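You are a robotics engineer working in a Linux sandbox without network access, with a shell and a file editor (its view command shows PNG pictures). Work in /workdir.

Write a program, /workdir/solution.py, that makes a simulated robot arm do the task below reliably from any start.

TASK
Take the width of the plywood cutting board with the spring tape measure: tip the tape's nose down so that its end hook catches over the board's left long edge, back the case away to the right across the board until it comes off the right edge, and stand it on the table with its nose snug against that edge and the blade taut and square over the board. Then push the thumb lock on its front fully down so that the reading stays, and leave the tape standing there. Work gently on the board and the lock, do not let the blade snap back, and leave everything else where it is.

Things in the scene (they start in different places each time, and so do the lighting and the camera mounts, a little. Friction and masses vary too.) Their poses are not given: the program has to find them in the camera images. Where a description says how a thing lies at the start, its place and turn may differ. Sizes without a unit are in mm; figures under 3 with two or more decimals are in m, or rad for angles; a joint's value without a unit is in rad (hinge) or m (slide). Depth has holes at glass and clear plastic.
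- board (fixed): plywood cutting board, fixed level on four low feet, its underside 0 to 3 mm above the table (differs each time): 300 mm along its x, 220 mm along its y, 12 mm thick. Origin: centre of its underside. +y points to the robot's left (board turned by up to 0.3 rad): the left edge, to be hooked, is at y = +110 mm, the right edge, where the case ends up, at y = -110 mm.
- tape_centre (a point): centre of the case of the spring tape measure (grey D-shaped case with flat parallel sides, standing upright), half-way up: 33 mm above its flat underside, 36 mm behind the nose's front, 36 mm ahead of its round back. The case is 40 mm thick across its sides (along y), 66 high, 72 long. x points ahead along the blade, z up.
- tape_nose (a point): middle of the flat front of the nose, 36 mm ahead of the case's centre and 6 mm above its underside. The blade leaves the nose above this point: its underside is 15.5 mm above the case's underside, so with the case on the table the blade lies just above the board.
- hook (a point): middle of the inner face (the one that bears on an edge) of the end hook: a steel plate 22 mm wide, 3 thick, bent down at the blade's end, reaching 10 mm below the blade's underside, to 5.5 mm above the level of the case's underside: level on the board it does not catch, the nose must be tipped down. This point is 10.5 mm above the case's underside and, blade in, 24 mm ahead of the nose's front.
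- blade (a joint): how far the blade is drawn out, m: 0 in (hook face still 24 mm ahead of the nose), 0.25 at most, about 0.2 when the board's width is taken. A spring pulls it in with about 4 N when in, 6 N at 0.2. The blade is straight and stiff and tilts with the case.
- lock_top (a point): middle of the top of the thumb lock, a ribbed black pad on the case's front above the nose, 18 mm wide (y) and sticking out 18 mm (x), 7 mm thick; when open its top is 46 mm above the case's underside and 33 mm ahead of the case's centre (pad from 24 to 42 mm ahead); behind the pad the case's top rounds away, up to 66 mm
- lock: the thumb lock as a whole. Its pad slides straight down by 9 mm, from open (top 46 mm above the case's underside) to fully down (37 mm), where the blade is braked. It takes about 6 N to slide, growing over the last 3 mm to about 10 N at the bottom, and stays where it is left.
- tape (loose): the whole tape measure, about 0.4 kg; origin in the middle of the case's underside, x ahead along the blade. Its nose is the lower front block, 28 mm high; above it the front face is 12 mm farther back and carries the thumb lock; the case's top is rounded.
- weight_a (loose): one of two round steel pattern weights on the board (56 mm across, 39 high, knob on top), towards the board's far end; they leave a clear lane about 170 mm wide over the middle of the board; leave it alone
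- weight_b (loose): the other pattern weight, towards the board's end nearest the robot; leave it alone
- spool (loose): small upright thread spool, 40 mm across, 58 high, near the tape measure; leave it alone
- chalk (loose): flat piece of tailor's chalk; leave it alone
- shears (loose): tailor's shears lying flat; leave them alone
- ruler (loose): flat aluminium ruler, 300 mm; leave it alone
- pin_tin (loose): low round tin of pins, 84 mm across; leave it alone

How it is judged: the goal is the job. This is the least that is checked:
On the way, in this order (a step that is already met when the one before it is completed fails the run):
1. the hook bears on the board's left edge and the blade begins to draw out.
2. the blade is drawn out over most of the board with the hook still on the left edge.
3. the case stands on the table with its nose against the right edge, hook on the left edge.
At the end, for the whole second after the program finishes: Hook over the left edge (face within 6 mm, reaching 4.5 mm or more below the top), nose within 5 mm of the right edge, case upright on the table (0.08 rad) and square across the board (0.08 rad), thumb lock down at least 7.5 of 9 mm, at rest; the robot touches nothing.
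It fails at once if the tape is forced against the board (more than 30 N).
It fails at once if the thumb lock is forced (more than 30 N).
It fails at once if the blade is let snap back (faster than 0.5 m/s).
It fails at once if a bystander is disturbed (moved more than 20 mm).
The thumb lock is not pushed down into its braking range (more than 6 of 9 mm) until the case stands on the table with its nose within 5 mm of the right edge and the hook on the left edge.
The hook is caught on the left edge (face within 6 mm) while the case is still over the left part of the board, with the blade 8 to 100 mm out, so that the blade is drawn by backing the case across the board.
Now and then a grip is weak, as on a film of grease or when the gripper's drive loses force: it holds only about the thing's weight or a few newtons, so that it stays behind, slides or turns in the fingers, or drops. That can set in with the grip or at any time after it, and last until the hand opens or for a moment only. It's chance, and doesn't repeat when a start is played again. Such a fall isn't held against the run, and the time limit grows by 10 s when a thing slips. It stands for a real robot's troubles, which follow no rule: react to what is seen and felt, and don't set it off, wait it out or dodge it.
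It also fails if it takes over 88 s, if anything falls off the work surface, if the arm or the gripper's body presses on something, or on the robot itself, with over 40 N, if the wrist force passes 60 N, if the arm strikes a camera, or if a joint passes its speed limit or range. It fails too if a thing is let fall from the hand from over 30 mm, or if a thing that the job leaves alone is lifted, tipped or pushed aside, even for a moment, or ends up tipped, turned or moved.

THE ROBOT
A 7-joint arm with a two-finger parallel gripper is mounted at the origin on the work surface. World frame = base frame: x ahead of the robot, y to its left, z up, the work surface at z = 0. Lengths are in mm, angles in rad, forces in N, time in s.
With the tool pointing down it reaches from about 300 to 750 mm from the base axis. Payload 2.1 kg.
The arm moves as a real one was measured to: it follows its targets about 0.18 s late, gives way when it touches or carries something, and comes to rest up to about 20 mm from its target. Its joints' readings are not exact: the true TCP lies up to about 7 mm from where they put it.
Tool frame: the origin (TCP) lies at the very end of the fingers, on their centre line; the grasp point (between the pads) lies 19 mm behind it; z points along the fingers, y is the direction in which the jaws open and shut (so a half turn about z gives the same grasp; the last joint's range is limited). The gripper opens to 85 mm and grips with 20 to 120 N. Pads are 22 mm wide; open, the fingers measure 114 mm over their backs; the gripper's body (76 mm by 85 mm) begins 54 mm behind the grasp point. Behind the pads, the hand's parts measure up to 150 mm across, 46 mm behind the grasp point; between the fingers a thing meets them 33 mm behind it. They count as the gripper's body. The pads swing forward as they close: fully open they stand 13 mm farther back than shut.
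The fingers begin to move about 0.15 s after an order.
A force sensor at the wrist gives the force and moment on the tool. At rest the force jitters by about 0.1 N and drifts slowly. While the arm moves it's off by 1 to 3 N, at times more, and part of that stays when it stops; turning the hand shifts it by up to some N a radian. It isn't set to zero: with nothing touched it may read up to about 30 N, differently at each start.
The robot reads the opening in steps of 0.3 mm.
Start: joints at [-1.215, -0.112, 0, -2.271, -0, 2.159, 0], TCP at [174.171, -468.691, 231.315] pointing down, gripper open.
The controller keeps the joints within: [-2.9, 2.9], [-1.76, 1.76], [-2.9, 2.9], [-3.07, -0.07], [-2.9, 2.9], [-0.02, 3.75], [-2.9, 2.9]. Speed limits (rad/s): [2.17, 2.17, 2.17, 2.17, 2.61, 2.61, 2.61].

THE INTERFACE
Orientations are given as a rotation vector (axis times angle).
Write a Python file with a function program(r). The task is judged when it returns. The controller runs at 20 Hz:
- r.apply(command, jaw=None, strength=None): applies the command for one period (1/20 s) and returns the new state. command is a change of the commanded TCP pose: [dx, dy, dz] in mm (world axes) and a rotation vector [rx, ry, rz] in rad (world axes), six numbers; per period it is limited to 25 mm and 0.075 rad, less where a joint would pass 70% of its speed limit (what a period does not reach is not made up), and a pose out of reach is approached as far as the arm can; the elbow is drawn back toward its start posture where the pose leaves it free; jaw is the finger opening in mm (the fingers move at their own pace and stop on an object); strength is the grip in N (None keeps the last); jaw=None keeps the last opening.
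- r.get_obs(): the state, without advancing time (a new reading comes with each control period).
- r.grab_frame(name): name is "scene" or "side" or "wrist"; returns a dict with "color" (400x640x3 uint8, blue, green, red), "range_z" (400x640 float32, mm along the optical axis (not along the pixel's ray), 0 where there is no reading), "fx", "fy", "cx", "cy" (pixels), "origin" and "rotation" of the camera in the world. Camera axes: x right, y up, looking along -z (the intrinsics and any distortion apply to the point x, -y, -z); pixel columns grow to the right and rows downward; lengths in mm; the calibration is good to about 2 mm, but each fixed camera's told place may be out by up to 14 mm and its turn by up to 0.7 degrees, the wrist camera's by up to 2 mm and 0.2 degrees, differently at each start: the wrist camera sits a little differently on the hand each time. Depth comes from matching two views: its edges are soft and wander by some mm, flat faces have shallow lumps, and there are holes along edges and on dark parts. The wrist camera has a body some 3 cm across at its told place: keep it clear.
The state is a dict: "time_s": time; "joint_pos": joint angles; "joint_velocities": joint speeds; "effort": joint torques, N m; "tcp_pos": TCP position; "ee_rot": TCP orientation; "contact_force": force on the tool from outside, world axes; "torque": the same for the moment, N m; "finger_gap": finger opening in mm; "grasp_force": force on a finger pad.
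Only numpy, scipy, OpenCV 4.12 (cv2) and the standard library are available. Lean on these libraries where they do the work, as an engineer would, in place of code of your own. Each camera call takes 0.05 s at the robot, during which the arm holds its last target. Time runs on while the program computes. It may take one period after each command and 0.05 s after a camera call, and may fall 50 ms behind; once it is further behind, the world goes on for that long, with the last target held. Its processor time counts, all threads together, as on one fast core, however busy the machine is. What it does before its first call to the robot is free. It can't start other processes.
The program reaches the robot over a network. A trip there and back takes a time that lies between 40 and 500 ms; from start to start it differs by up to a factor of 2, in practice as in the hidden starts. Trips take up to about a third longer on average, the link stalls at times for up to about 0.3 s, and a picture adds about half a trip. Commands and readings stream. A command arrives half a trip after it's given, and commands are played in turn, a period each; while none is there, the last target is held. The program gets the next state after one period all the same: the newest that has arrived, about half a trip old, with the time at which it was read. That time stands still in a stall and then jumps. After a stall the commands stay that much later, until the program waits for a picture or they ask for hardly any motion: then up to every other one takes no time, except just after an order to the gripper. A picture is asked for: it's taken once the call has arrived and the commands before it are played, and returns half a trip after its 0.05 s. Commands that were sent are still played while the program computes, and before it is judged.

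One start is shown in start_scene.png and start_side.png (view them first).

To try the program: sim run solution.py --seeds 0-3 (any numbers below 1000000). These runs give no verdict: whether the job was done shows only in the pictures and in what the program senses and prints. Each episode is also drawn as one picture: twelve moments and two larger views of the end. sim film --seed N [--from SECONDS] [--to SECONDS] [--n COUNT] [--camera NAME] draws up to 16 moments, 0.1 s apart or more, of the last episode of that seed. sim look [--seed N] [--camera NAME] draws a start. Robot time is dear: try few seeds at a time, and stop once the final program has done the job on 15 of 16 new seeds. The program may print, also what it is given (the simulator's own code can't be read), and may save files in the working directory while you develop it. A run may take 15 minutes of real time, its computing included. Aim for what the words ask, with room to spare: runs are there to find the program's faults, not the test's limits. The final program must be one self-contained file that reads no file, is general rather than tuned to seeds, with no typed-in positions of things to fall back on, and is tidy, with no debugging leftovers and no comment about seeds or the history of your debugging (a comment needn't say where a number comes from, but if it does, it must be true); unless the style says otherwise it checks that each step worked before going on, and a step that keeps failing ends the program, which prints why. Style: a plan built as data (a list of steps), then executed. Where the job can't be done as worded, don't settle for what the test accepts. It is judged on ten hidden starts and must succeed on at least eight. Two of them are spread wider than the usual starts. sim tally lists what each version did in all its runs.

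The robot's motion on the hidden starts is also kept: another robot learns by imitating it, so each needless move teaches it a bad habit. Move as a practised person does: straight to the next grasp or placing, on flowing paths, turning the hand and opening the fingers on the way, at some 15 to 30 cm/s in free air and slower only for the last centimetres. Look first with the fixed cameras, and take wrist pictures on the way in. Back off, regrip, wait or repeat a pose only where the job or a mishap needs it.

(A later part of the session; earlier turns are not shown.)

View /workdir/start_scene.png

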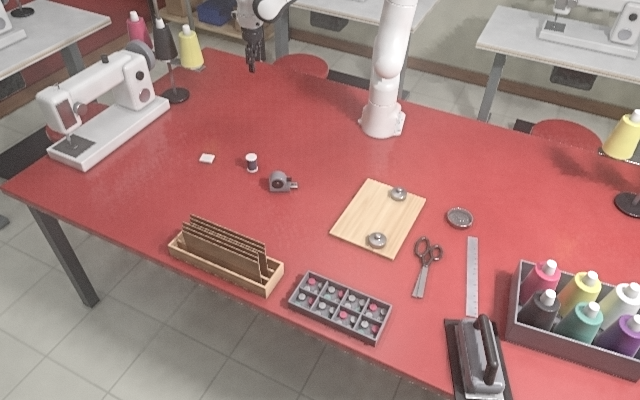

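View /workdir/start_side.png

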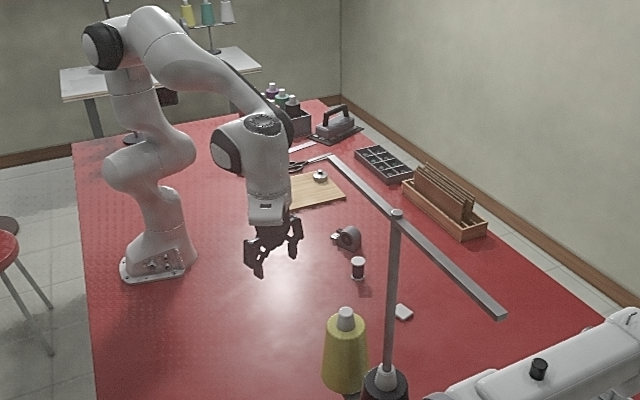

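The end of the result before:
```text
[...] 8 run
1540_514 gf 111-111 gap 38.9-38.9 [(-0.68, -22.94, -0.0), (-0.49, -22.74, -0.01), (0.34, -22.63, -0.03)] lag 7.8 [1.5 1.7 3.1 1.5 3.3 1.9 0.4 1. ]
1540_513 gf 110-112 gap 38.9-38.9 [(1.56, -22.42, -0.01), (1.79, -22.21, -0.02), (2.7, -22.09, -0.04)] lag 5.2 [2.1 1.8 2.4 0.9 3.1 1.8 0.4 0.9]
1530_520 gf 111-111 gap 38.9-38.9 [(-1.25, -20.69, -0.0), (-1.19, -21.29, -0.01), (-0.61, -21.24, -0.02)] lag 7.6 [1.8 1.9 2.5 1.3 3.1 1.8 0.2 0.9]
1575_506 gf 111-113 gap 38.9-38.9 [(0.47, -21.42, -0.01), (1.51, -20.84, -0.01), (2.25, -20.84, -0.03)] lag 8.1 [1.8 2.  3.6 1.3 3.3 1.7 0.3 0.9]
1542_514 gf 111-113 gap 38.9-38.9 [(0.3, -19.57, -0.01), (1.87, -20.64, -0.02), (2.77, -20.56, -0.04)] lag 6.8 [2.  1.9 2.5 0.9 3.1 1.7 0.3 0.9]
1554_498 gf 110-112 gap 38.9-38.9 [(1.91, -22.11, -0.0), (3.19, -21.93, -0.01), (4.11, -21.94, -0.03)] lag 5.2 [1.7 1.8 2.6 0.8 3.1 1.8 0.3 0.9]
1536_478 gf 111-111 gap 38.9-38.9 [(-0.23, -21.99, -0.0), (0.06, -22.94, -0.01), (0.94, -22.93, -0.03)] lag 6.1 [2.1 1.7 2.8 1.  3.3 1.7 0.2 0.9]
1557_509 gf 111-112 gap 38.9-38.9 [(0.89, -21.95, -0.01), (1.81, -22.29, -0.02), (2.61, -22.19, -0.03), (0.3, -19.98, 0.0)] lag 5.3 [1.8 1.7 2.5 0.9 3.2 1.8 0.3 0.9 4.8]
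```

```bash
cd /workdir; python3 show.py 1557_509 3 4 9.5; python3 show.py 1575_506 3 5 11; python3 show.py 1557_509 3 0 0 >/dev/null
```

View /workdir/a.png

```text
t name | case back,lat,h(nose over board),pitch,yaw hookz | offset(along lat z yaw pitch roll) | F(along lat z) Tpitch | gap gf lag
 4.00 carry_to_  470.3  -13.9  -13.7  0.003  0.142    0.4 |    1.4   -1.3    1.1     -9      4      7 |    0.3    0.8    1.1  -0.42 |   38.9  111.1    4.9
 4.15 carry_to_  469.9  -14.8  -12.5 -0.000  0.141    3.1 |    1.1   -1.1    1.3     -8      7      8 |    0.2    0.0   -5.2  -0.15 |   38.9  110.7    4.9
 4.30 carry_to_  469.5  -15.5   -1.0 -0.007  0.137   17.9 |    1.0   -1.1    1.2     -7      7      7 |   -0.4    0.0   -5.0  -0.09 |   38.9  110.6    4.9
 4.45 carry_to_  465.9  -16.2   20.1 -0.006  0.138   38.2 |    1.0   -1.1    1.2     -8      7      7 |   -3.2   -0.0   -2.6   0.20 |   38.9  110.6    4.9
 4.60 carry_to_  440.6  -16.7   33.3  0.005  0.127   46.8 |    1.1   -1.3    1.1     -7      7      7 |   -2.8    0.0   -2.2   0.11 |   38.9  110.6    4.9
 4.75 carry_to_  396.5  -13.6   35.3  0.024  0.105   41.4 |    1.1   -1.5    1.3     -6      7      7 |   -0.6    0.6   -3.9  -0.20 |   38.9  110.6    4.9
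 4.90 carry_to_  350.3   -9.4   33.0  0.047  0.084   32.1 |    1.1   -1.6    1.5     -6      7      7 |    0.1   -0.2   -4.6  -0.40 |   38.9  110.6    4.8
 5.05 carry_to_  308.5   -5.1   30.7  0.069  0.061   24.8 |    1.1   -1.6    1.6     -5      7      8 |   -0.3   -0.1   -3.9  -0.47 |   38.9  110.6    4.7
 5.20 carry_to_  268.1   -3.0   29.2  0.090  0.037   20.7 |    1.1   -1.6    1.6     -5      7      8 |    0.8   -0.3   -3.5  -0.49 |   38.9  110.6    4.6
 5.35 carry_to_  227.0   -1.9   27.8  0.111  0.017   18.1 |    1.1   -1.6    1.6     -5      7      8 |   -0.7   -1.0   -2.8  -0.63 |   38.9  110.6    4.6
 5.49 carry_to_  192.3    5.5   26.7  0.158  0.005   11.7 |    1.2   -1.5    1.6     -4      7      8 |    0.9    1.3   -4.1  -0.86 |   38.9  110.6    4.5
 5.65 carry_to_  158.1    7.3   29.6  0.239  0.001    7.1 |    1.1   -1.1    1.6     -4      7      8 |    0.4    1.3   -4.0  -1.07 |   38.9  110.7    4.6
 5.80 carry_to_  125.0    4.8   29.1  0.316  0.002    4.5 |    1.1   -0.7    1.8     -4      7      9 |    0.9   -0.0   -3.4  -1.36 |   38.9  110.7    4.6
 5.94 carry_to_   93.3    3.6   26.4  0.391  0.006    4.7 |    1.2   -0.5    2.0     -4      7      9 |    0.6   -0.6   -2.6  -1.65 |   38.9  110.7    4.6
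 6.10 carry_to_   57.9    3.2   23.9  0.473  0.012   11.7 |    1.2   -0.3    2.0     -3      7     10 |    1.4   -0.7   -3.6  -2.04 |   38.9  110.7    4.7
 6.38 lower_hoo   13.2   13.2   17.1  0.550 -0.009   27.3 |    1.7    0.1    1.4      0      6     11 |    1.8   -0.0   -4.4  -2.41 |   38.9  110.7    4.7
 6.54 lower_hoo   15.3   10.8   17.5  0.554 -0.014   26.3 |    3.3    0.7   -0.2      7      5     12 |    0.7   -0.6   -3.9  -2.23 |   38.9  110.7    4.7
 6.69 lower_hoo   19.9    6.8   18.7  0.558 -0.025   24.6 |    3.4    0.2   -1.0     10      5     11 |    0.0    0.3   -4.0  -2.12 |   38.9  110.7    4.7
 6.78 lower_hoo   20.2    4.7   18.3  0.560 -0.027   23.9 |    2.6   -0.3   -1.0      9      7      9 |   -0.2   -0.2   -3.6  -2.08 |   38.9  110.7    4.7
 6.98 lower_hoo   15.4    0.8   10.3  0.557 -0.021   19.0 |    2.5   -0.3   -0.9      7      7      8 |    0.2   -0.2   -4.3  -2.26 |   38.9  110.7    4.7
 7.14 lower_hoo   14.4    0.5    4.8  0.559 -0.016   14.1 |    2.1    0.1   -0.6      3      9      4 |    0.7   -0.0   -4.1  -2.27 |   38.9  110.7    4.7
 7.29 draw_blad   15.3   -0.9    2.4  0.562 -0.016   11.1 |    1.7    0.2    0.2     -0     10      0 |    0.5    0.1   -4.1  -2.25 |   38.9  110.7    4.7
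 7.44 draw_blad   16.0   -2.1    1.7  0.564 -0.011    9.9 |    1.0   -0.1    0.8     -3     10     -4 |    0.4   -0.1   -3.9  -2.21 |   38.9  110.7    4.7
 7.59 draw_blad   15.6   -1.6    0.9  0.562 -0.006    9.4 |    0.3   -0.5    1.3     -5     10     -9 |    0.4    0.0   -3.7  -2.23 |   38.9  110.7    4.7
 7.74 draw_blad   16.0   -1.0    0.1  0.560 -0.003    8.3 |    0.2   -0.6    1.4     -6     10    -11 |    1.5    0.1   -1.2  -2.07 |   38.9  110.8    4.7
 7.88 draw_blad   19.4   -2.0    0.1  0.561  0.000    6.2 |    0.9   -0.8    1.4     -6     10    -12 |    2.3    0.1   -2.1  -2.23 |   38.9  110.9    4.7
 8.04 draw_blad   26.1   -3.4    0.2  0.559  0.002    2.1 |    1.6   -1.5    1.5     -6     10    -12 |    5.8    0.6   -2.3  -3.58 |   38.9  111.4    4.7
 8.18 draw_blad   29.6   -4.2    0.4  0.553  0.004    0.3 |    2.4   -2.3    1.5     -5     10    -13 |    7.0    0.1   -3.0  -3.75 |   38.9  111.4    4.7
 8.33 draw_blad   34.6   -4.3    1.7  0.539  0.005   -0.9 |    3.5   -3.1    1.4     -4     10    -15 |    7.8   -0.2   -2.6  -3.77 |   38.9  111.5    4.7
 8.49 draw_blad   41.3   -3.5    3.5  0.491  0.004   -1.0 |    4.7   -3.6    1.5     -4     10    -17 |    7.2   -0.3   -2.7  -3.69 |   38.9  111.3    4.7
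 8.63 draw_blad   51.9   -2.7    5.8  0.434  0.003   -1.2 |    5.6   -4.0    1.6     -3     10    -17 |    7.1   -0.9   -1.2  -3.58 |   38.9  111.2    4.7
 8.79 draw_blad   67.5   -1.8    8.8  0.378  0.002   -1.3 |    6.3   -4.3    1.8     -3     10    -17 |    6.9    0.3   -1.2  -3.42 |   38.9  111.2    4.7
 8.94 draw_blad   82.1   -1.0    9.8  0.325  0.003   -1.4 |    6.7   -4.5    2.2     -2     10    -16 |    6.6    0.4   -1.9  -3.34 |   38.9  111.2    4.7
 9.09 draw_blad   97.6   -0.4    9.7  0.274  0.004   -1.6 |    6.9   -4.5    2.6     -2     10    -16 |    6.1    0.3   -0.9  -3.27 |   38.9  111.2    4.7
 9.24 draw_blad  114.3    0.3    9.4  0.233  0.004   -1.8 |    7.3   -4.6    2.9     -1     10    -15 |    6.7    0.0   -1.0  -3.23 |   38.9  111.2    4.7
 9.39 draw_blad  130.9    0.9    9.0  0.202  0.004   -2.0 |    7.7   -4.5    3.2     -1     10    -14 |    6.3    1.0   -0.7  -3.22 |   38.9  111.2    4.7
t name | case back,lat,h(nose over board),pitch,yaw hookz | offset(along lat z yaw pitch roll) | F(along lat z) Tpitch | gap gf lag
 5.02 carry_to_  631.5  106.7   20.5 -0.009 -0.290   41.8 |   -0.3   -1.4    2.0     12      9      4 |   -0.7    0.2   -4.3   0.04 |   38.9  110.7    6.5
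 5.17 carry_to_  631.0  107.1   47.3 -0.010 -0.294   69.4 |   -0.1   -1.3    1.8     10      9      5 |   -0.7   -0.1   -3.8   0.08 |   38.9  110.7    7.1
 5.32 carry_to_  626.3  105.0   69.1 -0.007 -0.288   88.9 |    0.0   -1.0    1.5      9      9      5 |   -2.8    0.5   -2.2   0.57 |   38.9  110.7    7.2
 5.47 carry_to_  599.0   97.4   77.4 -0.006 -0.264   96.4 |   -0.2   -1.0    1.6      8      9      5 |   -1.7    0.3   -4.0   0.22 |   38.9  110.7    7.5
 5.62 carry_to_  556.8   84.9   77.4  0.004 -0.237   90.6 |   -0.2   -1.0    1.7      7      9      5 |   -1.1   -0.3   -3.8   0.04 |   38.9  110.7    7.8
 5.75 carry_to_  516.1   74.5   75.9  0.015 -0.211   83.6 |   -0.2   -1.1    1.9      7      8      5 |   -0.1    0.2   -4.7  -0.09 |   38.9  110.7    8.0
 5.91 carry_to_  470.3   64.6   74.7  0.028 -0.181   76.9 |   -0.3   -1.2    1.9      7      7      6 |   -0.1   -0.1   -3.9  -0.15 |   38.9  110.7    8.1
 6.05 carry_to_  432.0   56.4   74.1  0.040 -0.156   72.2 |   -0.2   -1.2    1.9      6      7      6 |   -0.9    0.9   -4.3  -0.16 |   38.9  110.7    8.1
 6.22 carry_to_  387.8   46.2   73.3  0.054 -0.127   67.8 |   -0.1   -1.1    1.9      6      6      6 |    0.4    0.5   -3.8  -0.19 |   38.9  110.7    8.1
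 6.37 carry_to_  347.6   36.6   72.6  0.067 -0.100   64.9 |   -0.0   -1.1    1.9      5      6      7 |    0.1   -1.2   -4.1  -0.24 |   38.9  110.7    8.2
 6.51 carry_to_  309.5   27.2   71.8  0.078 -0.074   63.0 |    0.0   -1.0    1.9      5      5      7 |   -1.0   -0.5   -3.7  -0.29 |   38.9  110.7    8.2
 6.67 carry_to_  267.1   16.0   71.2  0.091 -0.046   62.3 |    0.0   -0.8    1.9      4      5      7 |   -0.4   -1.1   -3.8  -0.33 |   38.9  110.7    8.2
 6.82 carry_to_  227.6    6.8   71.3  0.109 -0.021   61.9 |    0.1   -0.8    1.9      4      5      7 |   -0.5   -0.4   -3.7  -0.42 |   38.9  110.7    8.2
 6.97 carry_to_  191.3    1.8   69.1  0.157 -0.012   54.5 |    0.2   -0.6    1.9      3      4      6 |   -0.9   -0.5   -2.9  -0.48 |   38.9  110.7    8.3
 7.12 carry_to_  155.7    3.8   62.2  0.228 -0.010   41.9 |    0.2   -0.5    2.2      3      4      5 |    0.8   -1.4   -3.4  -0.73 |   38.9  110.8    8.3
 7.26 carry_to_  122.7   10.1   52.6  0.297 -0.008   31.3 |    0.3   -0.1    2.4      2      3      3 |   -0.1    0.5   -4.9  -0.99 |   38.9  110.8    8.3
 7.42 carry_to_   89.3   13.9   42.3  0.375 -0.003   23.8 |    0.4    0.3    2.6      2      2      2 |    0.4    1.2   -4.5  -1.18 |   38.9  110.8    8.3
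 7.90 lower_hoo   15.6   -1.9   16.0  0.547 -0.003   24.7 |    1.2    1.0    1.3      6     -2      3 |    1.3   -0.4   -4.5  -1.85 |   38.9  110.8    8.3
 8.04 lower_hoo   18.7   -4.6   16.7  0.550 -0.010   23.4 |    2.5    0.9   -0.7     10     -4      4 |   -0.0   -0.7   -3.9  -1.63 |   38.9  110.8    8.3
 8.20 lower_hoo   21.4   -5.6   17.1  0.556 -0.012   22.1 |    2.2    0.2   -1.8     11     -5      3 |   -1.0   -0.6   -2.9  -1.46 |   38.9  110.8    8.3
 8.35 lower_hoo   16.6   -3.4   13.0  0.554 -0.001   21.0 |    2.3   -0.2   -2.9     13     -4      1 |    0.4   -0.9   -3.7  -1.66 |   38.9  110.8    8.3
 8.50 lower_hoo   13.1   -0.4    7.6  0.555  0.007   17.8 |    2.8   -0.1   -3.6     16     -4      1 |    0.5    0.2   -4.1  -1.70 |   38.9  110.8    8.3
 8.65 lower_hoo   13.8   -0.6    4.5  0.560  0.009   14.2 |    2.8    0.0   -3.7     18     -3      2 |    0.3   -0.4   -3.8  -1.71 |   38.9  110.8    8.3
 8.81 lower_hoo   16.0   -2.2    3.9  0.565  0.007   12.1 |    2.1   -0.4   -3.2     19      0      2 |    0.3   -0.6   -3.7  -1.67 |   38.9  110.8    8.3
 8.96 lower_hoo   16.6   -3.4    4.1  0.565  0.003   12.0 |    1.1   -1.2   -2.0     19      4      0 |   -0.1   -0.9   -3.4  -1.62 |   38.9  110.8    8.3
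 9.11 lower_hoo   14.7   -2.2    3.2  0.559 -0.004   12.3 |    0.6   -1.8   -1.0     19      6     -2 |   -0.3   -0.6   -3.3  -1.64 |   38.9  110.8    8.3
 9.26 draw_blad   12.8   -0.2    1.8  0.553 -0.011   12.2 |    0.8   -1.6   -0.8     16      6     -3 |    0.5   -0.3   -3.8  -1.66 |   38.9  110.8    8.3
 9.41 draw_blad   12.3    0.7    0.7  0.551 -0.015   11.4 |    0.9   -1.2   -0.7     13      6     -4 |    0.4   -0.6   -3.6  -1.66 |   38.9  110.8    8.3
 9.54 draw_blad   13.7    0.2    0.3  0.552 -0.016   10.0 |    0.8   -1.0   -0.6     10      6     -5 |    1.3    0.2   -1.7  -1.56 |   38.9  111.0    8.3
 9.71 draw_blad   19.6   -1.8    0.3  0.555 -0.014    6.4 |   -0.1   -1.2   -0.4      7      6     -8 |    1.3   -0.2   -1.8  -1.70 |   38.9  111.0    8.3
 9.86 draw_blad   26.5   -2.9    0.4  0.553 -0.009    2.3 |   -1.4   -1.7   -0.3      5      6    -10 |    5.7    0.3   -1.7  -3.03 |   38.9  111.4    8.3
10.01 draw_blad   28.9   -3.1    1.0  0.548 -0.005    1.6 |   -2.1   -2.2   -0.1      5      6    -12 |    6.5    0.0   -2.2  -3.18 |   38.9  111.4    8.3
10.15 draw_blad   32.9   -3.1    2.0  0.536 -0.003    0.5 |   -2.1   -2.7    0.1      5      6    -15 |    6.4   -0.9   -2.2  -3.15 |   38.9  111.4    8.3
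10.31 draw_blad   38.3   -2.6    2.8  0.486 -0.002    0.1 |   -1.9   -3.1    0.3      4      6    -17 |    6.9   -1.6   -2.3  -3.10 |   38.9  111.3    8.3
10.46 draw_blad   48.9   -2.0    4.6  0.425 -0.001   -0.5 |   -0.8   -3.4    0.1      4      6    -17 |    6.4   -0.7   -2.5  -3.00 |   38.9  111.3    8.3
10.61 draw_blad   63.0   -1.3    7.0  0.372 -0.001   -0.9 |   -0.3   -3.6    0.1      4      6    -17 |    6.5   -1.2   -1.5  -2.87 |   38.9  111.2    8.3
10.75 draw_blad   76.6   -0.6    8.0  0.322 -0.001   -1.2 |   -0.1   -3.8    0.2      4      6    -17 |    5.8   -1.0   -2.1  -2.83 |   38.9  111.2    8.3
10.90 draw_blad   92.2   -0.0    8.2  0.272  0.000   -1.5 |    0.0   -3.8    0.3      4      6    -16 |    5.9    0.0   -2.0  -2.80 |   38.9  111.2    8.3
```

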